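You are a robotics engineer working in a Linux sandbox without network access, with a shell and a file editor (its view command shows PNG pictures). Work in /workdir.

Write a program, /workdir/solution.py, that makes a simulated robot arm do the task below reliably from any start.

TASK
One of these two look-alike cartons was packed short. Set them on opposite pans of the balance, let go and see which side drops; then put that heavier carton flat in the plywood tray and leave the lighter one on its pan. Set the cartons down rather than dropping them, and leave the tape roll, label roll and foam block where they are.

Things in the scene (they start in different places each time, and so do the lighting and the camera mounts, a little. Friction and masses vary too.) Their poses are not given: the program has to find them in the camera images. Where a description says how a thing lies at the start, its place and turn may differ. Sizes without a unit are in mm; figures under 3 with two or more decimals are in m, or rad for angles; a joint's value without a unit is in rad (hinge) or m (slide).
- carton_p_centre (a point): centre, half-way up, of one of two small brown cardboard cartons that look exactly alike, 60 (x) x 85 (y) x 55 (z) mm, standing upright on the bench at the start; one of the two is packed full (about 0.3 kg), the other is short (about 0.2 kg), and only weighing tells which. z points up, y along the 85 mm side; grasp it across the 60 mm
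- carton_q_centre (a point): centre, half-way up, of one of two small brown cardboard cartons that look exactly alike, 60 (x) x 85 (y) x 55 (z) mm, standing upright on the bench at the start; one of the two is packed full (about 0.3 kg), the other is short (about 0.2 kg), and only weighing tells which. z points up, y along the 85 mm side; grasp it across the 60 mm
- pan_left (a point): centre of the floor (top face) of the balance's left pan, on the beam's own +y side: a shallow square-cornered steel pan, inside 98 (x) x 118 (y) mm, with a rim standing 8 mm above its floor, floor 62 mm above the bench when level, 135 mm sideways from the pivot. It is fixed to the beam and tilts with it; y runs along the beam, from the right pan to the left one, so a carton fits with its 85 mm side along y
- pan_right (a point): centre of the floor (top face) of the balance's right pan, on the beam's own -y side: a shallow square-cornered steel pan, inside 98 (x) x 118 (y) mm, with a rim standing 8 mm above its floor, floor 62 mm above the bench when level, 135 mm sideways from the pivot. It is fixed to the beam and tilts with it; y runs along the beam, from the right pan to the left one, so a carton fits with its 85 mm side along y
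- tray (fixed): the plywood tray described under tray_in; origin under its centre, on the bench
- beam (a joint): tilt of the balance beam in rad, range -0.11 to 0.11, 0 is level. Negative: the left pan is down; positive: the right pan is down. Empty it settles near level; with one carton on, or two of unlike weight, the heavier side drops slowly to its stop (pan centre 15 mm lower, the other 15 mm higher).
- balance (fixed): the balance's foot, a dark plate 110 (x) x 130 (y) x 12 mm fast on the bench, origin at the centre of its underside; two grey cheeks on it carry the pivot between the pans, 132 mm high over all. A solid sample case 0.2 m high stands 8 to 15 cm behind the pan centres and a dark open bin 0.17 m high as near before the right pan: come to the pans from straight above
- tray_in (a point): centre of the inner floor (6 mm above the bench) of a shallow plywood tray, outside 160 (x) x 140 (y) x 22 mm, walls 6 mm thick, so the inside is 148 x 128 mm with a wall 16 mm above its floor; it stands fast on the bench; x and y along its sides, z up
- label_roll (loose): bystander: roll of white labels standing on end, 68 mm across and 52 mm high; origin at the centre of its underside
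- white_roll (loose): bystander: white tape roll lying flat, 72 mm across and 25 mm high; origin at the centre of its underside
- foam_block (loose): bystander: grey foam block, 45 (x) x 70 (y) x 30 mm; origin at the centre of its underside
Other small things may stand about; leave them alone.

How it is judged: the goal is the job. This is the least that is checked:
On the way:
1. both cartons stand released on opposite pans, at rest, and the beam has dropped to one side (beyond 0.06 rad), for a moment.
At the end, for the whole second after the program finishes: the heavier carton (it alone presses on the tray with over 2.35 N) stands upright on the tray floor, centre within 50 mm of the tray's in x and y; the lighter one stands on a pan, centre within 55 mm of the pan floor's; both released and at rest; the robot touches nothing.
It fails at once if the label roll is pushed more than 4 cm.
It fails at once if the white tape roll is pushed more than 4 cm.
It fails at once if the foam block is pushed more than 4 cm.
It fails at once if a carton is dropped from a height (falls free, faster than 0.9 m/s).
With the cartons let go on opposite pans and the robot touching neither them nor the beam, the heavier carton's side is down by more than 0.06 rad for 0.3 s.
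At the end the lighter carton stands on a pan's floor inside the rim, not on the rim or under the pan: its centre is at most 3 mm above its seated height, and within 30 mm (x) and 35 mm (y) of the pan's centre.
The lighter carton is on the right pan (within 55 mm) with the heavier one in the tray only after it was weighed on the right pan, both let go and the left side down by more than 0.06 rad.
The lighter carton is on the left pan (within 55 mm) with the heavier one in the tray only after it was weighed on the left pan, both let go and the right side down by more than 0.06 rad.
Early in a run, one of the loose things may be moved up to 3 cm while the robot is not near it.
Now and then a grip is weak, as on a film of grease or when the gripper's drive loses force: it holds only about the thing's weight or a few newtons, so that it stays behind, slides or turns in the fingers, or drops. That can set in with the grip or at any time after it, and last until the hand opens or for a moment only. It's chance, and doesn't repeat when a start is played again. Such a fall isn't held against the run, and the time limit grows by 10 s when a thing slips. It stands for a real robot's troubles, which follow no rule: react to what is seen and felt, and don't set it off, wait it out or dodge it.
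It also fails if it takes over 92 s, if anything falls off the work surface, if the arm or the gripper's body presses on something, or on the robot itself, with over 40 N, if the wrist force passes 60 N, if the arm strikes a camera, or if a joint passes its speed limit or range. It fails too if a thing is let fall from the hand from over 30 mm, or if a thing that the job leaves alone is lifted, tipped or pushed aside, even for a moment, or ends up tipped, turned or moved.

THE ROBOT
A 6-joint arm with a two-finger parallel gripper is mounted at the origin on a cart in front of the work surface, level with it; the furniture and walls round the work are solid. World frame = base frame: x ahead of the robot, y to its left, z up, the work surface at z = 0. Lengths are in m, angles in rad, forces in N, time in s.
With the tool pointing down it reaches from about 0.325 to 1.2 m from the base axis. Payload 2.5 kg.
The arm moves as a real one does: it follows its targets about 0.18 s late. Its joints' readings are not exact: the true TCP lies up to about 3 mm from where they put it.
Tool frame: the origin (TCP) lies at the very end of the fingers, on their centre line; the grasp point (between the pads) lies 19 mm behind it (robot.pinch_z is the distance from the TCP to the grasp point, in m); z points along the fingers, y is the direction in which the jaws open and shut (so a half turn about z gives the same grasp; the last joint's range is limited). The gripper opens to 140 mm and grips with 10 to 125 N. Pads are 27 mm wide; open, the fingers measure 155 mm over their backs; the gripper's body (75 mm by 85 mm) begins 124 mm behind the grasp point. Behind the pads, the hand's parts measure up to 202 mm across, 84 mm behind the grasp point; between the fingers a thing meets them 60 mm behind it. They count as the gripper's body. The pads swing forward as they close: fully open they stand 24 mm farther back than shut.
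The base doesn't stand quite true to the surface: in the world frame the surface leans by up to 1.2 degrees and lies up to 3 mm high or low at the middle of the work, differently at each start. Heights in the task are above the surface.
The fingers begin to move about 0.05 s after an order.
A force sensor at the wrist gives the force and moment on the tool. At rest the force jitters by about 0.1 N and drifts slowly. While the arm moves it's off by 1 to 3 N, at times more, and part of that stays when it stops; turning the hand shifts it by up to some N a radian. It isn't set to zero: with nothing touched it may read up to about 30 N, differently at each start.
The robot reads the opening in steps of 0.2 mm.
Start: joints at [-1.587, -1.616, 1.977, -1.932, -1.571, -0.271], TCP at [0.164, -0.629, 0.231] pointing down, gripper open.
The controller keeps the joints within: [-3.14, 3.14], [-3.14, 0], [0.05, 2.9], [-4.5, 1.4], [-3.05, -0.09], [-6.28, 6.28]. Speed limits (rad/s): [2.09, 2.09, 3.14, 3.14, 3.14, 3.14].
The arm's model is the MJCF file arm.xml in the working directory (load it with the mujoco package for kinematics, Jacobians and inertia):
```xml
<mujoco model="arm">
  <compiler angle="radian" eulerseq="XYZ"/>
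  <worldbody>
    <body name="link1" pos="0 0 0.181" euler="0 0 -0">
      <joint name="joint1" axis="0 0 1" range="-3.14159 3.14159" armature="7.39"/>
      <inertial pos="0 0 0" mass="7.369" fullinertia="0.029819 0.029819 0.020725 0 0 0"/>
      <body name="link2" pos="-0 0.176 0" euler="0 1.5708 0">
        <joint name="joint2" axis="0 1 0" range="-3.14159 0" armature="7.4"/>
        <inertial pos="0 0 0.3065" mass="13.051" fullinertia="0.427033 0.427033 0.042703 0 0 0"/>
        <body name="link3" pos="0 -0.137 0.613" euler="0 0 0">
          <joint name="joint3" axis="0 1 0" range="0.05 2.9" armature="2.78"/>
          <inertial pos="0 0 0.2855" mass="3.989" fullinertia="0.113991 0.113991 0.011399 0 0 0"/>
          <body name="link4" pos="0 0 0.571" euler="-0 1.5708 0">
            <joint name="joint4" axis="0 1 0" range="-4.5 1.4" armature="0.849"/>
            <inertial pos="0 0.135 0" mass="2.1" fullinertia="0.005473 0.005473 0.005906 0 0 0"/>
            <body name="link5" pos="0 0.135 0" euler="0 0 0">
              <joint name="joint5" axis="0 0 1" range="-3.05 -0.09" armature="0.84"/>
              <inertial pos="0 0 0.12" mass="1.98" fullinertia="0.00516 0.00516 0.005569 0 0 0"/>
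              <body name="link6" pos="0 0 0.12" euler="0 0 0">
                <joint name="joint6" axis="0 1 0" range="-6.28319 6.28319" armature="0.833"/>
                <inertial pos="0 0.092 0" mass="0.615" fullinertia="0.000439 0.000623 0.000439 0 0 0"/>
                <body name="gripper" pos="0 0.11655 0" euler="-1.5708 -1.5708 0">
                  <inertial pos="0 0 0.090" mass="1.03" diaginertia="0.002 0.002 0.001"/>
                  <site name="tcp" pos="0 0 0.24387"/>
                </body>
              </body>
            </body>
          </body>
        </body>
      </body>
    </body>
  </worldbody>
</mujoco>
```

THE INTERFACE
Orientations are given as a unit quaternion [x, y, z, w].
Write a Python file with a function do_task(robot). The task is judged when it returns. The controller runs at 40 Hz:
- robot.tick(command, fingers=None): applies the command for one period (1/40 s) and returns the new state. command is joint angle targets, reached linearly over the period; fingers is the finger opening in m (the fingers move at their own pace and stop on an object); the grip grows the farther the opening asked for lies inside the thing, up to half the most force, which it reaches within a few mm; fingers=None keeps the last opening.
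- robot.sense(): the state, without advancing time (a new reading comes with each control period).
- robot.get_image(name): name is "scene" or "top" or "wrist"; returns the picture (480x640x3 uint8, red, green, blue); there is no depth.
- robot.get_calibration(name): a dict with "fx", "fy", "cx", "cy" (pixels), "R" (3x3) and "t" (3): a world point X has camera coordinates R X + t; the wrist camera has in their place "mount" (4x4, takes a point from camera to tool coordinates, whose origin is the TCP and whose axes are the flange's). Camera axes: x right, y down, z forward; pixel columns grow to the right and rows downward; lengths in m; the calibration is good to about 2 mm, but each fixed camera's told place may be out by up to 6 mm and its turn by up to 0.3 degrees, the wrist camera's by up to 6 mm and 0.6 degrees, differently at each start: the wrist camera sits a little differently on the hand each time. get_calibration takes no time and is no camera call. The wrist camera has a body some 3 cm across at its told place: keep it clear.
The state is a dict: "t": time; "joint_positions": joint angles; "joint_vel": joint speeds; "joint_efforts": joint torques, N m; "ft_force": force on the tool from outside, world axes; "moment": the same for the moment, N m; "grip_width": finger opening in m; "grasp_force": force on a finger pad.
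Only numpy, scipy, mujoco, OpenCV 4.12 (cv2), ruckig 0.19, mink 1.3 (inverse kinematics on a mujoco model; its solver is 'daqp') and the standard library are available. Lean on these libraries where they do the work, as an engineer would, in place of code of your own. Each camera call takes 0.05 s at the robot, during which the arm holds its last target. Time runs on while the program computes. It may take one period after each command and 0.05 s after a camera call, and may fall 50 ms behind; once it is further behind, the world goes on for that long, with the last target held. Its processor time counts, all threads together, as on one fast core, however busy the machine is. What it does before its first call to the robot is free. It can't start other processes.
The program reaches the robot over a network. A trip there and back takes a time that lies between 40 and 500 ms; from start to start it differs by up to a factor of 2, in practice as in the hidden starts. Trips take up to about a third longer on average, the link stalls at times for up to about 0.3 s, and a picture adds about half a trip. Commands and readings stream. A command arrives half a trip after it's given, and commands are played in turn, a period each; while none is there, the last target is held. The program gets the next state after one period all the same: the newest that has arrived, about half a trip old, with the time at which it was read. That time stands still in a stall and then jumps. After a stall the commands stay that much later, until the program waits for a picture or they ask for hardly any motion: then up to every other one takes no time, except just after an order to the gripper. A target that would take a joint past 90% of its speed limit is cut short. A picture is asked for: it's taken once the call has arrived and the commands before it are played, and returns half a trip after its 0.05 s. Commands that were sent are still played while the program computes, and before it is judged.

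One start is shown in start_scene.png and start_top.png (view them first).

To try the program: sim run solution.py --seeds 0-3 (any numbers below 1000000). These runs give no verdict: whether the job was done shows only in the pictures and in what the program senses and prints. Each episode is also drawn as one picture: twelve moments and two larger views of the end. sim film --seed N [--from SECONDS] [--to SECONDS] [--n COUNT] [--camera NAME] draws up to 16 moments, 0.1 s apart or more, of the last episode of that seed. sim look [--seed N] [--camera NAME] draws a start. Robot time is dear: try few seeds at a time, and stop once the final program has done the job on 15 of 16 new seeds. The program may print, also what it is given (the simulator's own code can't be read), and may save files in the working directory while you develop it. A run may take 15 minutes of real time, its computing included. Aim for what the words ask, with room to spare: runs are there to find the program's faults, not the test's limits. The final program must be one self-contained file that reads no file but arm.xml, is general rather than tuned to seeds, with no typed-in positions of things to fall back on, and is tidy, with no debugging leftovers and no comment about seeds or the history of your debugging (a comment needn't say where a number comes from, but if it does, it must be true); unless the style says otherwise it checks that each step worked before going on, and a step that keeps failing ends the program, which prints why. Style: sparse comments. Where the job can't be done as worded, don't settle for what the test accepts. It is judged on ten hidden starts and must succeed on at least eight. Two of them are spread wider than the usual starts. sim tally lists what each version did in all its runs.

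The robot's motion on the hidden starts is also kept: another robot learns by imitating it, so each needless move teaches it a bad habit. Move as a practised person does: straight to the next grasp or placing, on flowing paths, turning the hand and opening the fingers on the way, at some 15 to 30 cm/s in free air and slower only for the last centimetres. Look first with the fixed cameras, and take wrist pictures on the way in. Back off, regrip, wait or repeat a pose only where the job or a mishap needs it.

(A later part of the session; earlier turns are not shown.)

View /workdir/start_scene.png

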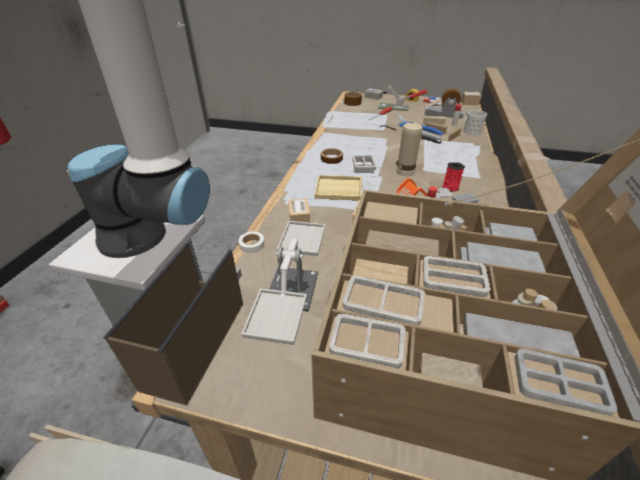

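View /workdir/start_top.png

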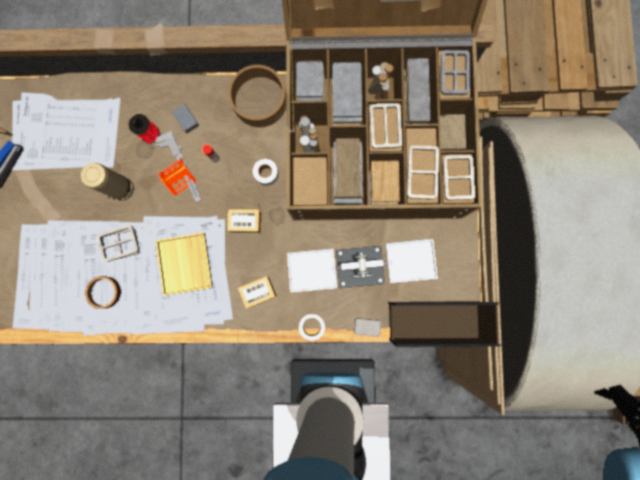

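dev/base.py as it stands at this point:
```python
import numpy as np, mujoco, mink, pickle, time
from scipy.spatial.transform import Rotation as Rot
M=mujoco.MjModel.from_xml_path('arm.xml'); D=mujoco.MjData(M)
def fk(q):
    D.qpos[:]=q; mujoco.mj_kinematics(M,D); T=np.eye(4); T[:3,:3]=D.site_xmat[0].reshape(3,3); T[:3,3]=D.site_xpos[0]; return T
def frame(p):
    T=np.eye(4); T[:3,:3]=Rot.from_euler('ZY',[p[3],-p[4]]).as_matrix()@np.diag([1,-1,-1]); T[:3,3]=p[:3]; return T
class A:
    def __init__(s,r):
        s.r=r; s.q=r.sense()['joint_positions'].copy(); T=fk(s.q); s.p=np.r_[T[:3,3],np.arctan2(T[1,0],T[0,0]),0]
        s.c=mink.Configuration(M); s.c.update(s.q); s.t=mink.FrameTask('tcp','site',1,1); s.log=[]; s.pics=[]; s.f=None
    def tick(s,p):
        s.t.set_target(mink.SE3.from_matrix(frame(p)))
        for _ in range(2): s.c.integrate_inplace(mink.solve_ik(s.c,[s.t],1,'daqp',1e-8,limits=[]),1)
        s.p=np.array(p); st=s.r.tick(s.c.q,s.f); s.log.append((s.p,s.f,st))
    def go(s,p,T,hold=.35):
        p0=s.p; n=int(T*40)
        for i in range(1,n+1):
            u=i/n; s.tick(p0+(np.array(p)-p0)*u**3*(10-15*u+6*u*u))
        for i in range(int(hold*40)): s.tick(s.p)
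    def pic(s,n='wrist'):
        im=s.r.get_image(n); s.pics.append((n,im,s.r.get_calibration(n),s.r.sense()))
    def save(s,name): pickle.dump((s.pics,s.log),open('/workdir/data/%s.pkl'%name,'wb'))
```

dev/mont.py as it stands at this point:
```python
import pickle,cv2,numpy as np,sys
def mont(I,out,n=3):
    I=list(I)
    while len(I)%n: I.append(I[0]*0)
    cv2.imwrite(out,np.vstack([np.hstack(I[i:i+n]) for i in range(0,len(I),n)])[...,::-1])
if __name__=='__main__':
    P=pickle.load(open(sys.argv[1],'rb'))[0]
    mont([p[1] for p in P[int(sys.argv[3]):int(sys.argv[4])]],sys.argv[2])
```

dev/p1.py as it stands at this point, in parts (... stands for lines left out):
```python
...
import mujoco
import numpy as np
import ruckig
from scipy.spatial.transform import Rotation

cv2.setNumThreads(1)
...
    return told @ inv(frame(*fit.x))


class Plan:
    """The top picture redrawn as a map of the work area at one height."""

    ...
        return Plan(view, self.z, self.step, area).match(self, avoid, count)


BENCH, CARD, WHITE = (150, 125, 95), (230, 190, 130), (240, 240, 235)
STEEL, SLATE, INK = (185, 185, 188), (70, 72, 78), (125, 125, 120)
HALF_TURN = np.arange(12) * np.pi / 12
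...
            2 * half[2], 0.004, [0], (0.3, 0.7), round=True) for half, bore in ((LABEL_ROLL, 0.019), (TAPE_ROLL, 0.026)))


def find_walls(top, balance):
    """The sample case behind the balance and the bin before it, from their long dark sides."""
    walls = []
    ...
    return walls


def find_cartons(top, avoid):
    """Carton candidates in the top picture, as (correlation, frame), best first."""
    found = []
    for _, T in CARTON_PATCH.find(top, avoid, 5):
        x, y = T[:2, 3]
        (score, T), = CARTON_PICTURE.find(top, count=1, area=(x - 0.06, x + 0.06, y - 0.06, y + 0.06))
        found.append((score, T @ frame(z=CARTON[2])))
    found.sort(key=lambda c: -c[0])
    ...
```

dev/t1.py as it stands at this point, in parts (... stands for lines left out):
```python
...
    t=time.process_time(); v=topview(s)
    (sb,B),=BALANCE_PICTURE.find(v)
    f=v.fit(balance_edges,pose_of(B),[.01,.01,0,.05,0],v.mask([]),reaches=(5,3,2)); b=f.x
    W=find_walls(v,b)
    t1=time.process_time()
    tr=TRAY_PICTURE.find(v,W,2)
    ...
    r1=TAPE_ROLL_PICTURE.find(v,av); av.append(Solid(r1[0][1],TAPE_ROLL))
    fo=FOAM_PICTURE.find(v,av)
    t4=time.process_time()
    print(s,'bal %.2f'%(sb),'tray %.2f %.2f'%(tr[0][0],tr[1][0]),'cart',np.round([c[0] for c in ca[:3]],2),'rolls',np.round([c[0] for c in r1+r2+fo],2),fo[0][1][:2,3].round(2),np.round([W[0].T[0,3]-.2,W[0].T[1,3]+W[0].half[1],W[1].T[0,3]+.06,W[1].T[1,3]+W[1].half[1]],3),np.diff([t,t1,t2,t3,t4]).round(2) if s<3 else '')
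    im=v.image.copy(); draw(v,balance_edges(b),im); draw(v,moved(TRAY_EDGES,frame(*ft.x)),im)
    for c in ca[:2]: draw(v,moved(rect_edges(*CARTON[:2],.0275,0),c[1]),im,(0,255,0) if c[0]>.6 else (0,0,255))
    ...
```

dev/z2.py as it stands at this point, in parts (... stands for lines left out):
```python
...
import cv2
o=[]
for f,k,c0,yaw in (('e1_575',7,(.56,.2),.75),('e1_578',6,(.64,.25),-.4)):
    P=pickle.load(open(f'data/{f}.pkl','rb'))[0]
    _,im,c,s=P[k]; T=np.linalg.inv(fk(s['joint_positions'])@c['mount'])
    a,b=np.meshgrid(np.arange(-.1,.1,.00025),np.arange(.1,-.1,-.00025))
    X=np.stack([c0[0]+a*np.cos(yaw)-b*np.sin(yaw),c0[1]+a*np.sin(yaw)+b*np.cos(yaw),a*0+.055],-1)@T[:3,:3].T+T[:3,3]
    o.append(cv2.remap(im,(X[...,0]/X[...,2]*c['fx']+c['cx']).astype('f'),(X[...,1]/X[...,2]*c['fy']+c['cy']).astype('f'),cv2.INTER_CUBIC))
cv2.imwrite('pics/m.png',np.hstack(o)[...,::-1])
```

```bash
cd /workdir; python - <<'E'
s=open('dev/p1.py').read()
s=s.replace("from scipy.spatial","from scipy import fft\nfrom scipy.spatial")
i=s.index('class Plan:'); j=s.index('BENCH, CARD, WHITE =')
s=s[:i]+'''def plan_view(top, z, step, area):
    """The top picture redrawn as a map at height z: world xy and features of each cell."""
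    xy = np.stack(np.meshgrid(np.arange(*area[:2], step), np.arange(*area[2:], step)), -1)
    pixels = np.float32(top.project(np.c_[xy.reshape(-1, 2), np.full(xy.size // 2, z)])).reshape(xy.shape)
    smooth = cv2.GaussianBlur(top.feat, (0, 0), step / 0.008) if step > 0.004 else top.feat
    return xy, cv2.remap(smooth, pixels, None, cv2.INTER_LINEAR, borderMode=cv2.BORDER_REPLICATE)


class Picture:
    """A thing seen from above at several turns, painted from (x, y, half x, half y, colour) patches."""

    def __init__(self, patches, z, step, yaws, shares, round=False):
        self.z, self.step, self.yaws, self.shares, self.half = z, step, yaws, shares, np.array(patches[0][2:4])
        gx, gy = np.meshgrid(*[span(np.hypot(*self.half), step)] * 2)
        c, s = np.cos(yaws)[:, None, None], np.sin(yaws)[:, None, None]
        u, v = c * gx + s * gy, c * gy - s * gx
        depths = [hx - np.hypot(u, v) if round else np.minimum(hx - abs(u - x), hy - abs(v - y))
                  for x, y, hx, hy, _ in patches]
        paint = np.zeros(u.shape + (3,)) + patches[0][4]
        for depth, patch in zip(depths[1:], patches[1:]):
            paint += np.clip(0.5 + depth / (step + 0.004), 0, 1)[..., None] * (patch[4] - paint)
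        window = (depths[0] > 0) / (depths[0] > 0).sum((1, 2), keepdims=True)
        wanted = np.moveaxis([features(p) for p in paint], -1, 0)
        wanted = wanted - (wanted * window).sum((2, 3), keepdims=True)
        wanted *= window / np.sqrt((wanted ** 2 * window).sum((2, 3), keepdims=True) + 1e-9)
        self.kernels, self.spectra = np.float32([window, *wanted]), {}

    def find(self, top, avoid=(), count=1, area=WORK_AREA):
        """The best places outside the solids to avoid, as (correlation, frame on the bench)."""
        n = self.kernels.shape[-1] - 1
        xy, feat = plan_view(top, self.z, self.step, np.add(area, n // 2 * self.step * np.array([-1, 1, -1, 1])))
        xy = xy[n // 2:-n // 2, n // 2:-n // 2]
        size = tuple(fft.next_fast_len(k, True) for k in feat.shape[:2])
        if size not in self.spectra:
            self.spectra[size] = fft.rfft2(self.kernels, size).conj()
        window, *wanted = self.spectra[size]
        scores = 0
        for share, layer, kernel in zip(self.shares, cv2.split(feat), wanted):
            if share:
                layer = layer - layer.mean()
                plain, squared = fft.rfft2(layer, size), fft.rfft2(layer ** 2, size)
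                product, mean, power = (fft.irfft2(f, size)[:, :xy.shape[0], :xy.shape[1]]
                                        for f in (plain * kernel, plain * window, squared * window))
                scores = scores + share * product / np.sqrt(power - mean ** 2 + 0.002)
        best, found = scores.max(0), []
        for _ in range(count):
            for solid in avoid:
                best[(np.abs((xy - solid.T[:2, 3]) @ solid.T[:2, :2]) < solid.half[:2]).all(-1)] = -1
            i, j = np.unravel_index(best.argmax(), best.shape)
            found.append((float(best[i, j]), frame(*xy[i, j], 0, self.yaws[scores[:, i, j].argmax()])))
            avoid = [Solid(found[-1][1], self.half + 0.02)]
        return found


'''+s[j:]
i=s.index('def find_walls'); j=s.index('def find_cartons')
s=s[:i]+'''def find_case(top, balance):
    """The sample case, from the longest step to dark behind the balance: the foot of its front wall."""
    xy, feat = plan_view(top, 0, 0.004, (balance[0] + 0.05, balance[0] + 0.25, *WORK_AREA[2:]))
    step = np.clip(feat[:, :-4, 0] - feat[:, 4:, 0], -0.1, 0.5)
    total = np.cumsum(step - 0.1, axis=0)
    run = total - np.minimum.accumulate(total, axis=0)
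    end = run.argmax(0)
    column = np.average(np.arange(run.shape[1]), weights=run.max(0) > 0.8 * run.max())
    front, left = xy[0, round(column) + 2, 0], xy[end[run.max(0).argmax()], 0, 1] + 0.004
    return Solid(frame(front + 0.2, left - 0.3, CASE_TOP / 2), np.array([0.2, 0.3, CASE_TOP / 2]))


'''+s[j:]
s=s.replace("(score, T), = CARTON_PICTURE.find(top, count=1, area=(x - 0.06, x + 0.06, y - 0.06, y + 0.06))","(score, T), = CARTON_PICTURE.find(top, area=(x - 0.013, x + 0.013, y - 0.013, y + 0.013))")
open('dev/p1.py','w').write(s)
s=open('dev/t1.py').read()
s=s.replace("W=find_walls(v,b)","W=[find_case(v,b)]").replace(",W[1].T[0,3]+.06,W[1].T[1,3]+W[1].half[1]","")
s=s.replace("    print(s,","    R.append([sb,tr[0][0],tr[1][0],*[c[0] for c in ca[:3]],r1[0][0],r2[0][0],fo[0][0],W[0].T[0,3]-.2,W[0].T[1,3]+.3])\n    if s<3 or ca[1][0]<.7 or abs(R[-1][-1]-.11)>.01 or abs(R[-1][-2]-.67)>.006: print(s,").replace("out=[]","out=[];R=[]")+"  print(np.min(R,0).round(3),np.max(R,0).round(3),sep='\\n')\n"
open('dev/t1.py','w').write(s)
E
export OMP_NUM_THREADS=1; python dev/t1.py
cat > dev/t2.py <<'E'
__name__='x'
exec(open('dev/t1.py').read())
import base
from mont import mont
np.set_printoptions(precision=4,suppress=True,linewidth=150)
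out=[]
for f in ('g0','g1'):
    d=pickle.load(open(f'data/{f}.pkl','rb')); m=wrist_mount(d['wrist'],d['wrist_c'],.14); D=inv(d['wrist_c']['mount'])@m; print(D[:3,3],Rotation.from_matrix(D[:3,:3]).as_rotvec())
for f in ('e1_575','e1_578'):
    P=pickle.load(open(f'data/{f}.pkl','rb'))[0]
    _,im,c,s=P[0]; W=np.eye(4); W[:3,:3]=c['R']; W[:3,3]=c['t']; top=View(im,c,W)
    b=top.fit(balance_edges,pose_of(BALANCE_PICTURE.find(top)[0][1]),[.01,.01,0,.05,0],top.mask([]),reaches=(5,3,2)).x
    ca=find_cartons(top,[find_case(top,b)]); print('top',b,pose_of(ca[0][1]))
    _,im,c,s=P[2]; t=time.process_time(); m=wrist_mount(im,c,s['grip_width']); D=inv(c['mount'])@m; print(D[:3,3],Rotation.from_matrix(D[:3,:3]).as_rotvec(),time.process_time()-t)
    for n,im,c,s in P[3:]:
        if n!='wrist': continue
        t=time.process_time()
        v=View(im,c,inv(base.fk(s['joint_positions'])@m)); v.blocked=cv2.morphologyEx(np.uint8(im.max(2)<42),cv2.MORPH_OPEN,np.ones((9,9),np.uint8))
        B=frame(*b[:4]); fb=v.locate(moved(balance_edges(b),inv(B)),[B],disc(.02,.004),[.008,.008,.005,.02,.015,0],keep=1)
        t1=time.process_time()
        fc=v.locate(CARTON_EDGES,[ca[0][1]@frame(yaw=a) for a in span(.3,.1)],disc(.05,.004),[.01,.01,.005,.1,0,0])
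        t2=time.process_time()
        print(pose_of(fb.x),'%.2f %3d'%fb[1:],pose_of(fc.x)[:4],'%.2f %3d'%fc[1:],'%.3f %.3f'%(t1-t,t2-t1),end='')
        o=im.copy(); draw(v,moved(balance_edges(b),fb.x@inv(B)),o); draw(v,moved(CARTON_EDGES,fc.x),o,(0,255,0))
        if f=='e1_578':
            h=v.locate(CARTON_EDGES,[frame(*pan_floor(b,1)[:2,3],CARTON[2],a) for a in np.arange(0,3.14,.1)],disc(.1,.005),[.01,.01,.003,.1,0,0],[pan_solid(pose_of(fb.x),1),Solid(fc.x,CARTON)],keep=6)
            print(pose_of(h.x)[:4],'%.2f %3d %.2f'%(*h[1:],time.process_time()-t2),end=''); draw(v,moved(CARTON_EDGES,h.x),o,(0,0,255))
        print(); out.append(o)
mont(out[2:8]+out[9:],'pics/m.png',3)
E
python dev/t2.py
```

View /workdir/pics/m.png

```text
0 bal 0.89 tray 0.93 0.65 cart [0.86 0.83 0.5 ] rolls [0.41 0.68 0.92] [ 0.41 -0.04] [0.67 0.7 ] [0.22 0.04 0.03 0.09]
1 bal 0.90 tray 0.94 0.68 cart [0.88 0.88 0.53] rolls [0.39 0.68 0.92] [ 0.4  -0.09] [0.672 0.7  ] [0.1  0.03 0.05 0.1 ]
2 bal 0.88 tray 0.86 0.69 cart [0.82 0.47 0.46] rolls [0.4  0.67 0.83] [ 0.39 -0.09] [0.671 0.7  ] [0.09 0.03 0.05 0.09]
3 bal 0.90 tray 0.91 0.66 cart [0.85 0.81 0.54] rolls [0.4  0.7  0.87] [ 0.37 -0.09] [0.669 0.7  ] 
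4 bal 0.92 tray 0.88 0.65 cart [0.75 0.74 0.47] rolls [0.43 0.64 0.88] [ 0.37 -0.08] [0.673 0.7  ] 
5 bal 0.88 tray 0.92 0.62 cart [0.79 0.78 0.4 ] rolls [0.44 0.68 0.73] [ 0.37 -0.08] [0.679 0.7  ] 
6 bal 0.91 tray 0.92 0.70 cart [0.82 0.8  0.48] rolls [0.45 0.63 0.87] [ 0.36 -0.08] [0.669 0.7  ] 
7 bal 0.92 tray 0.89 0.68 cart [0.87 0.81 0.52] rolls [0.43 0.65 0.9 ] [ 0.38 -0.06] [0.676 0.7  ] 
8 bal 0.84 tray 0.93 0.62 cart [0.77 0.73 0.48] rolls [0.43 0.61 0.74] [ 0.37 -0.1 ] [0.678 0.7  ] 
9 bal 0.86 tray 0.87 0.64 cart [0.86 0.82 0.48] rolls [0.45 0.68 0.85] [ 0.37 -0.09] [0.674 0.7  ] 
10 bal 0.89 tray 0.87 0.64 cart [0.81 0.8  0.52] rolls [0.42 0.68 0.81] [ 0.37 -0.09] [0.668 0.7  ] 
11 bal 0.88 tray 0.94 0.68 cart [0.87 0.85 0.49] rolls [0.39 0.65 0.86] [ 0.4  -0.05] [0.67 0.7 ] 
12 bal 0.87 tray 0.95 0.67 cart [0.84 0.84 0.47] rolls [0.45 0.69 0.86] [ 0.4  -0.06] [0.672 0.7  ] 
13 bal 0.90 tray 0.95 0.67 cart [0.87 0.83 0.45] rolls [0.41 0.71 0.8 ] [ 0.36 -0.09] [0.675 0.7  ] 
14 bal 0.90 tray 0.95 0.61 cart [0.86 0.69 0.44] rolls [0.71 0.62 0.75] [ 0.36 -0.09] [0.67 0.7 ] 
15 bal 0.89 tray 0.86 0.68 cart [0.81 0.78 0.48] rolls [0.44 0.63 0.86] [ 0.39 -0.09] [0.671 0.7  ] 
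16 bal 0.87 tray 0.91 0.65 cart [0.82 0.82 0.47] rolls [0.44 0.68 0.82] [ 0.38 -0.09] [0.672 0.7  ] 
17 bal 0.85 tray 0.96 0.68 cart [0.86 0.83 0.49] rolls [0.41 0.66 0.77] [ 0.37 -0.1 ] [0.674 0.7  ] 
18 bal 0.88 tray 0.95 0.66 cart [0.86 0.82 0.49] rolls [0.73 0.6  0.85] [ 0.37 -0.09] [0.67 0.7 ] 
19 bal 0.89 tray 0.93 0.65 cart [0.84 0.82 0.51] rolls [0.42 0.7  0.86] [ 0.37 -0.06] [0.668 0.7  ] 
20 bal 0.84 tray 0.96 0.64 cart [0.86 0.85 0.46] rolls [0.63 0.61 0.85] [ 0.37 -0.1 ] [0.672 0.7  ] 
21 bal 0.92 tray 0.88 0.73 cart [0.84 0.84 0.48] rolls [0.43 0.66 0.84] [ 0.4  -0.09] [0.669 0.7  ] 
22 bal 0.89 tray 0.84 0.62 cart [0.79 0.79 0.53] rolls [0.82 0.6  0.81] [ 0.37 -0.06] [0.672 0.7  ] 
23 bal 0.87 tray 0.93 0.71 cart [0.84 0.83 0.48] rolls [0.4  0.68 0.88] [ 0.38 -0.1 ] [0.675 0.7  ] 
24 bal 0.87 tray 0.84 0.70 cart [0.83 0.75 0.49] rolls [0.44 0.63 0.88] [ 0.37 -0.11] [0.674 0.7  ] 
25 bal 0.84 tray 0.90 0.68 cart [0.82 0.81 0.46] rolls [0.39 0.67 0.9 ] [ 0.36 -0.09] [0.671 0.7  ] 
26 bal 0.91 tray 0.92 0.67 cart [0.85 0.84 0.46] rolls [0.42 0.69 0.85] [ 0.37 -0.1 ] [0.674 0.7  ] 
27 bal 0.88 tray 0.90 0.67 cart [0.83 0.47 0.43] rolls [0.41 0.62 0.72] [ 0.37 -0.08] [0.673 0.7  ] 
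28 bal 0.91 tray 0.92 0.68 cart [0.84 0.5  0.47] rolls [0.42 0.66 0.86] [ 0.37 -0.1 ] [0.673 0.7  ] 
29 bal 0.91 tray 0.90 0.65 cart [0.86 0.83 0.47] rolls [0.4  0.7  0.84] [ 0.38 -0.06] [0.672 0.7  ] 
30 bal 0.91 tray 0.88 0.69 cart [0.81 0.47 0.35] rolls [0.39 0.63 0.84] [ 0.38 -0.08] [0.672 0.7  ] 
31 bal 0.88 tray 0.87 0.63 cart [0.85 0.85 0.51] rolls [0.44 0.69 0.79] [ 0.37 -0.11] [0.673 0.7  ] 
32 bal 0.85 tray 0.93 0.71 cart [0.85 0.84 0.46] rolls [0.45 0.63 0.87] [ 0.39 -0.09] [0.675 0.7  ] 
33 bal 0.90 tray 0.88 0.71 cart [0.82 0.8  0.49] rolls [0.43 0.7  0.9 ] [ 0.36 -0.1 ] [0.669 0.7  ] 
34 bal 0.87 tray 0.91 0.69 cart [0.85 0.84 0.47] rolls [0.44 0.66 0.66] [ 0.37 -0.08] [0.671 0.7  ] 
35 bal 0.86 tray 0.94 0.66 cart [0.83 0.81 0.47] rolls [0.39 0.67 0.84] [ 0.38 -0.08] [0.674 0.7  ] 
36 bal 0.90 tray 0.96 0.65 cart [0.81 0.81 0.48] rolls [0.43 0.66 0.78] [ 0.37 -0.09] [0.671 0.7  ] 
37 bal 0.90 tray 0.87 0.69 cart [0.85 0.81 0.48] rolls [0.41 0.65 0.87] [ 0.37 -0.11] [0.676 0.7  ] 
38 bal 0.89 tray 0.89 0.70 cart [0.85 0.48 0.46] rolls [0.43 0.64 0.85] [ 0.4  -0.06] [0.675 0.7  ] 
39 bal 0.90 tray 0.93 0.62 cart [0.82 0.81 0.47] rolls [0.44 0.65 0.8 ] [ 0.38 -0.09] [0.67 0.7 ] 
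40 bal 0.90 tray 0.88 0.68 cart [0.87 0.86 0.47] rolls [0.4  0.66 0.87] [ 0.37 -0.1 ] [0.674 0.7  ] 
41 bal 0.90 tray 0.95 0.68 cart [0.84 0.46 0.46] rolls [0.41 0.68 0.89] [ 0.38 -0.08] [0.674 0.7  ] 
42 bal 0.87 tray 0.93 0.68 cart [0.87 0.81 0.46] rolls [0.43 0.68 0.84] [ 0.37 -0.11] [0.672 0.7  ] 
43 bal 0.85 tray 0.94 0.63 cart [0.83 0.77 0.48] rolls [0.44 0.69 0.7 ] [ 0.37 -0.06] [0.673 0.7  ] 
44 bal 0.85 tray 0.90 0.66 cart [0.86 0.5  0.45] rolls [0.38 0.72 0.9 ] [ 0.4  -0.09] [0.675 0.7  ] 
45 bal 0.87 tray 0.92 0.70 cart [0.85 0.85 0.45] rolls [0.4  0.68 0.84] [ 0.38 -0.11] [0.672 0.7  ] 
46 bal 0.90 tray 0.93 0.63 cart [0.79 0.78 0.49] rolls [0.7  0.59 0.84] [ 0.37 -0.09] [0.671 0.7  ] 
47 bal 0.94 tray 0.91 0.67 cart [0.85 0.83 0.52] rolls [0.42 0.68 0.88] [ 0.38 -0.09] [0.675 0.7  ] 
48 bal 0.87 tray 0.88 0.62 cart [0.82 0.8  0.48] rolls [0.42 0.68 0.89] [ 0.4  -0.07] [0.673 0.7  ] 
49 bal 0.88 tray 0.92 0.68 cart [0.85 0.81 0.46] rolls [0.7  0.61 0.94] [ 0.4  -0.09] [0.67 0.7 ] 
50 bal 0.89 tray 0.95 0.68 cart [0.88 0.86 0.5 ] rolls [0.39 0.71 0.95] [ 0.4  -0.07] [0.674 0.7  ] 
51 bal 0.90 tray 0.88 0.63 cart [0.83 0.81 0.48] rolls [0.44 0.64 0.76] [ 0.36 -0.1 ] [0.671 0.7  ] 
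52 bal 0.89 tray 0.94 0.63 cart [0.87 0.87 0.48] rolls [0.41 0.69 0.86] [ 0.38 -0.1 ] [0.673 0.7  ] 
53 bal 0.91 tray 0.91 0.66 cart [0.89 0.86 0.46] rolls [0.4  0.63 0.85] [ 0.38 -0.06] [0.672 0.7  ] 
54 bal 0.91 tray 0.94 0.69 cart [0.85 0.84 0.47] rolls [0.44 0.62 0.86] [ 0.38 -0.08] [0.672 0.7  ] 
55 bal 0.87 tray 0.95 0.68 cart [0.81 0.81 0.51] rolls [0.42 0.69 0.82] [ 0.39 -0.07] [0.672 0.7  ] 
56 bal 0.90 tray 0.92 0.62 cart [0.82 0.79 0.55] rolls [0.4  0.66 0.91] [ 0.4  -0.08] [0.676 0.7  ] 
57 bal 0.88 tray 0.89 0.69 cart [0.86 0.85 0.45] rolls [0.42 0.68 0.83] [ 0.37 -0.09] [0.674 0.7  ] 
58 bal 0.90 tray 0.96 0.71 cart [0.83 0.79 0.48] rolls [0.39 0.66 0.86] [ 0.36 -0.09] [0.672 0.7  ] 
59 bal 0.85 tray 0.89 0.66 cart [0.86 0.82 0.49] rolls [0.44 0.7  0.75] [ 0.36 -0.09] [0.675 0.7  ] 
60 bal 0.91 tray 0.92 0.68 cart [0.87 0.85 0.46] rolls [0.81 0.6  0.83] [ 0.38 -0.05] [0.668 0.7  ] 
61 bal 0.87 tray 0.87 0.65 cart [0.84 0.84 0.47] rolls [0.44 0.67 0.91] [ 0.4  -0.06] [0.669 0.7  ] 
62 bal 0.92 tray 0.88 0.64 cart [0.83 0.81 0.5 ] rolls [0.45 0.65 0.81] [ 0.37 -0.09] [0.672 0.7  ] 
63 bal 0.86 tray 0.95 0.69 cart [0.88 0.51 0.48] rolls [0.43 0.63 0.87] [ 0.38 -0.09] [0.672 0.7  ] 
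64 bal 0.86 tray 0.78 0.66 cart [0.8  0.47 0.46] rolls [0.45 0.65 0.91] [ 0.37 -0.11] [0.676 0.7  ] 
65 bal 0.92 tray 0.95 0.64 cart [0.83 0.52 0.44] rolls [0.39 0.68 0.89] [ 0.38 -0.11] [0.67 0.7 ] 
66 bal 0.91 tray 0.87 0.61 cart [0.82 0.81 0.5 ] rolls [0.43 0.64 0.85] [ 0.37 -0.09] [0.67 0.7 ] 
67 bal 0.89 tray 0.93 0.63 cart [0.85 0.83 0.46] rolls [0.42 0.65 0.8 ] [ 0.39 -0.1 ] [0.673 0.7  ] 
68 bal 0.87 tray 0.95 0.67 cart [0.86 0.86 0.45] rolls [0.39 0.63 0.9 ] [ 0.4 -0.1] [0.672 0.7  ] 
69 bal 0.89 tray 0.93 0.68 cart [0.87 0.83 0.56] rolls [0.69 0.6  0.89] [ 0.37 -0.1 ] [0.671 0.7  ] 
70 bal 0.88 tray 0.93 0.65 cart [0.88 0.83 0.5 ] rolls [0.43 0.7  0.85] [ 0.37 -0.08] [0.671 0.7  ] 
71 bal 0.91 tray 0.94 0.69 cart [0.83 0.77 0.48] rolls [0.4  0.66 0.86] [ 0.37 -0.09] [0.672 0.7  ] 
72 bal 0.92 tray 0.95 0.68 cart [0.83 0.66 0.48] rolls [0.39 0.69 0.9 ] [ 0.37 -0.08] [0.674 0.7  ] 
73 bal 0.90 tray 0.91 0.68 cart [0.84 0.78 0.48] rolls [0.39 0.73 0.78] [ 0.36 -0.1 ] [0.671 0.7  ] 
74 bal 0.87 tray 0.94 0.66 cart [0.86 0.86 0.47] rolls [0.39 0.66 0.8 ] [ 0.37 -0.09] [0.673 0.7  ] 
75 bal 0.91 tray 0.89 0.64 cart [0.85 0.82 0.49] rolls [0.42 0.63 0.87] [ 0.39 -0.06] [0.675 0.7  ] 
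76 bal 0.90 tray 0.91 0.66 cart [0.87 0.82 0.53] rolls [0.39 0.69 0.9 ] [ 0.4  -0.06] [0.668 0.7  ] 
77 bal 0.90 tray 0.92 0.63 cart [0.84 0.81 0.44] rolls [0.41 0.67 0.88] [ 0.36 -0.1 ] [0.671 0.7  ] 
78 bal 0.89 tray 0.86 0.70 cart [0.85 0.52 0.46] rolls [0.43 0.69 0.93] [ 0.38 -0.1 ] [0.673 0.7  ] 
80 bal 0.87 tray 0.93 0.66 cart [0.82 0.81 0.47] rolls [0.41 0.63 0.88] [ 0.37 -0.09] [0.675 0.7  ] 
81 bal 0.89 tray 0.91 0.69 cart [0.86 0.86 0.46] rolls [0.39 0.72 0.9 ] [ 0.38 -0.11] [0.671 0.7  ] 
82 bal 0.88 tray 0.81 0.66 cart [0.81 0.78 0.49] rolls [0.44 0.71 0.82] [ 0.37 -0.09] [0.672 0.7  ] 
83 bal 0.90 tray 0.90 0.68 cart [0.83 0.81 0.48] rolls [0.44 0.63 0.86] [ 0.37 -0.09] [0.675 0.7  ] 
84 bal 0.90 tray 0.95 0.67 cart [0.85 0.84 0.46] rolls [0.44 0.64 0.81] [ 0.37 -0.09] [0.673 0.7  ] 
85 bal 0.89 tray 0.96 0.71 cart [0.84 0.8  0.53] rolls [0.4  0.68 0.89] [ 0.39 -0.09] [0.668 0.7  ] 
87 bal 0.91 tray 0.88 0.69 cart [0.85 0.84 0.54] rolls [0.41 0.69 0.96] [ 0.41 -0.09] [0.668 0.7  ] 
88 bal 0.90 tray 0.95 0.69 cart [0.88 0.84 0.48] rolls [0.4  0.64 0.87] [ 0.38 -0.1 ] [0.672 0.7  ] 
89 bal 0.91 tray 0.92 0.65 cart [0.74 0.51 0.45] rolls [0.44 0.64 0.87] [ 0.36 -0.08] [0.671 0.7  ] 
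90 bal 0.84 tray 0.96 0.63 cart [0.85 0.52 0.39] rolls [0.41 0.68 0.87] [ 0.38 -0.09] [0.669 0.7  ] 
91 bal 0.86 tray 0.92 0.66 cart [0.82 0.55 0.46] rolls [0.43 0.64 0.84] [ 0.38 -0.09] [0.672 0.7  ] 
92 bal 0.88 tray 0.95 0.66 cart [0.83 0.79 0.48] rolls [0.42 0.69 0.85] [ 0.41 -0.09] [0.671 0.7  ] 
93 bal 0.91 tray 0.90 0.68 cart [0.8  0.75 0.47] rolls [0.44 0.66 0.85] [ 0.38 -0.09] [0.671 0.7  ] 
94 bal 0.83 tray 0.94 0.63 cart [0.81 0.46 0.4 ] rolls [0.78 0.61 0.87] [ 0.38 -0.09] [0.672 0.7  ] 
95 bal 0.90 tray 0.86 0.69 cart [0.84 0.82 0.46] rolls [0.47 0.7  0.92] [ 0.4  -0.09] [0.672 0.7  ] 
96 bal 0.84 tray 0.93 0.69 cart [0.88 0.83 0.47] rolls [0.39 0.69 0.83] [ 0.38 -0.11] [0.672 0.7  ] 
97 bal 0.89 tray 0.91 0.66 cart [0.85 0.45 0.43] rolls [0.41 0.61 0.88] [ 0.38 -0.09] [0.668 0.7  ] 
98 bal 0.89 tray 0.92 0.70 cart [0.83 0.47 0.47] rolls [0.44 0.69 0.85] [ 0.4  -0.06] [0.675 0.7  ] 
99 bal 0.90 tray 0.91 0.63 cart [0.81 0.78 0.49] rolls [0.77 0.6  0.75] [ 0.37 -0.09] [0.674 0.7  ] 
100 bal 0.86 tray 0.95 0.66 cart [0.82 0.8  0.49] rolls [0.41 0.62 0.81] [ 0.38 -0.09] [0.671 0.7  ] 
101 bal 0.90 tray 0.91 0.63 cart [0.83 0.79 0.5 ] rolls [0.43 0.62 0.87] [ 0.37 -0.09] [0.672 0.7  ] 
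102 bal 0.89 tray 0.92 0.69 cart [0.85 0.82 0.46] rolls [0.41 0.7  0.91] [ 0.36 -0.11] [0.671 0.7  ] 
103 bal 0.92 tray 0.93 0.66 cart [0.79 0.78 0.46] rolls [0.44 0.69 0.77] [ 0.37 -0.11] [0.674 0.7  ] 
104 bal 0.88 tray 0.88 0.63 cart [0.86 0.79 0.49] rolls [0.41 0.71 0.84] [ 0.36 -0.09] [0.671 0.7  ] 
105 bal 0.89 tray 0.88 0.64 cart [0.84 0.8  0.51] rolls [0.44 0.7  0.8 ] [ 0.38 -0.1 ] [0.677 0.7  ] 
106 bal 0.88 tray 0.94 0.66 cart [0.88 0.87 0.5 ] rolls [0.42 0.7  0.84] [ 0.37 -0.09] [0.67 0.7 ] 
107 bal 0.89 tray 0.90 0.66 cart [0.81 0.46 0.44] rolls [0.44 0.65 0.84] [ 0.4  -0.09] [0.668 0.7  ] 
108 bal 0.87 tray 0.91 0.69 cart [0.81 0.8  0.47] rolls [0.39 0.69 0.89] [0.46 0.02] [0.671 0.7  ] 
109 bal 0.90 tray 0.92 0.67 cart [0.85 0.81 0.55] rolls [0.71 0.62 0.86] [ 0.37 -0.09] [0.675 0.7  ] 
110 bal 0.87 tray 0.91 0.71 cart [0.82 0.82 0.48] rolls [0.41 0.64 0.92] [ 0.4  -0.06] [0.672 0.7  ] 
112 bal 0.92 tray 0.92 0.68 cart [0.86 0.8  0.5 ] rolls [0.43 0.64 0.9 ] [ 0.37 -0.09] [0.671 0.7  ] 
113 bal 0.90 tray 0.91 0.69 cart [0.86 0.82 0.52] rolls [0.43 0.66 0.81] [ 0.37 -0.09] [0.675 0.7  ] 
114 bal 0.86 tray 0.94 0.62 cart [0.78 0.77 0.47] rolls [0.43 0.62 0.84] [ 0.38 -0.09] [0.674 0.7  ] 
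115 bal 0.90 tray 0.90 0.65 cart [0.87 0.8  0.47] rolls [0.47 0.65 0.79] [ 0.36 -0.09] [0.669 0.7  ] 
116 bal 0.91 tray 0.91 0.69 cart [0.85 0.79 0.46] rolls [0.44 0.63 0.88] [ 0.4  -0.05] [0.669 0.7  ] 
117 bal 0.91 tray 0.92 0.60 cart [0.84 0.81 0.55] rolls [0.69 0.62 0.84] [ 0.4  -0.09] [0.671 0.7  ] 
118 bal 0.90 tray 0.90 0.66 cart [0.82 0.56 0.46] rolls [0.43 0.68 0.89] [ 0.37 -0.05] [0.668 0.7  ] 
119 bal 0.88 tray 0.92 0.65 cart [0.81 0.8  0.54] rolls [0.43 0.67 0.86] [ 0.38 -0.1 ] [0.675 0.7  ] 
[0.829 0.784 0.554 0.737 0.451 0.351 0.384 0.585 0.656 0.668 0.108]
[0.943 0.961 0.727 0.885 0.876 0.561 0.939 0.84  0.963 0.679 0.7  ]
[ 0.0032 -0.0032  0.0005] [0.001  0.0015 0.0032]
[-0.0016 -0.0037  0.001 ] [ 0.0019 -0.0005  0.0047]
top [ 0.529  -0.0954  0.      1.4629  0.    ] [ 0.373   0.248   0.0275 -1.5708  0.    ]
[ 0.0032 -0.0032  0.0004] [0.001  0.0015 0.0032] 0.039997916999999994
[ 0.5366 -0.1032 -0.0045  1.4801 -0.0001] 0.53  64 [ 0.361   0.2     0.0275 -1.8708] 0.00   0 0.117 0.034
[ 0.538  -0.1008  0.0048  1.4609  0.0066] 0.38  45 [ 0.3612  0.2344  0.0274 -1.4672] 0.33   3 0.089 0.041
[ 0.5351 -0.0994 -0.0001  1.4608 -0.0002] 0.98  17 [ 0.3764  0.2404  0.0283 -1.5479] 0.87  76 0.069 0.041
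[ 0.5391 -0.0967  0.0074  1.464   0.0072] 0.55  43 [ 0.3756  0.2407  0.0278 -1.5441] 0.84  50 0.064 0.025
[ 0.5362 -0.0992  0.0062  1.4618  0.009 ] 0.93  27 [ 0.3765  0.2413  0.0271 -1.5446] 0.77  70 0.066 0.043
[ 0.5378 -0.0936  0.0052  1.4705  0.005 ] 0.51  44 [ 0.3765  0.2398  0.0288 -1.5406] 0.72  73 0.083 0.043
[ 0.5372 -0.0954  0.0035  1.4632 -0.0132] 0.46  77 [ 0.3762  0.2387  0.0297 -1.5476] 0.78  79 0.061 0.043
top [0.4908 0.0062 0.     1.8039 0.    ] [0.636  0.228  0.0275 2.8798 0.    ]
[-0.0001 -0.0029 -0.003 ] [ 0.0004 -0.0003  0.0042] 0.03743171599999995
[ 0.5     0.0076  0.0002  1.7895 -0.0008] 0.41  32 [0.624  0.18   0.0275 2.5798] 0.00   0 0.065 0.035[0.4532 0.0452 0.0276 2.494 ] 0.77   3 0.17
[ 0.4974  0.009  -0.0033  1.7999  0.0045] 0.47  62 [0.592  0.248  0.0275 2.5798] 0.00   0 0.066 0.032[0.4973 0.168  0.0274 2.428 ] 0.82  22 0.14
[ 0.4981  0.0123 -0.0001  1.7823 -0.0007] 0.42  25 [0.6225 0.255  0.0268 2.7408] 0.81  70 0.062 0.026[0.4974 0.1701 0.0264 2.3603] 0.86  36 0.12
[ 0.4984  0.0115 -0.      1.7883 -0.0015] 0.49  41 [0.6251 0.2542 0.0264 2.7504] 0.85  75 0.067 0.043[0.5003 0.1691 0.027  2.3693] 0.89  42 0.18
[0.5007 0.0079 0.0081 1.7873 0.0082] 0.46  39 [0.6246 0.2522 0.0257 2.7508] 0.87  61 0.070 0.036[0.4985 0.1659 0.0275 2.4212] 0.80  20 0.14
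[ 0.4981  0.0106  0.0025  1.7898 -0.0011] 0.42  47 [0.6233 0.2538 0.0291 2.7192] 0.66  34 0.065 0.029[0.4985 0.1683 0.0272 2.3661] 0.78  37 0.14
[ 0.4982  0.0098  0.0006  1.8018 -0.0062] 0.46  77 [0.6244 0.252  0.0269 2.7347] 0.83  38 0.064 0.027[0.4995 0.1686 0.0266 2.2826] 0.63  33 0.11
```

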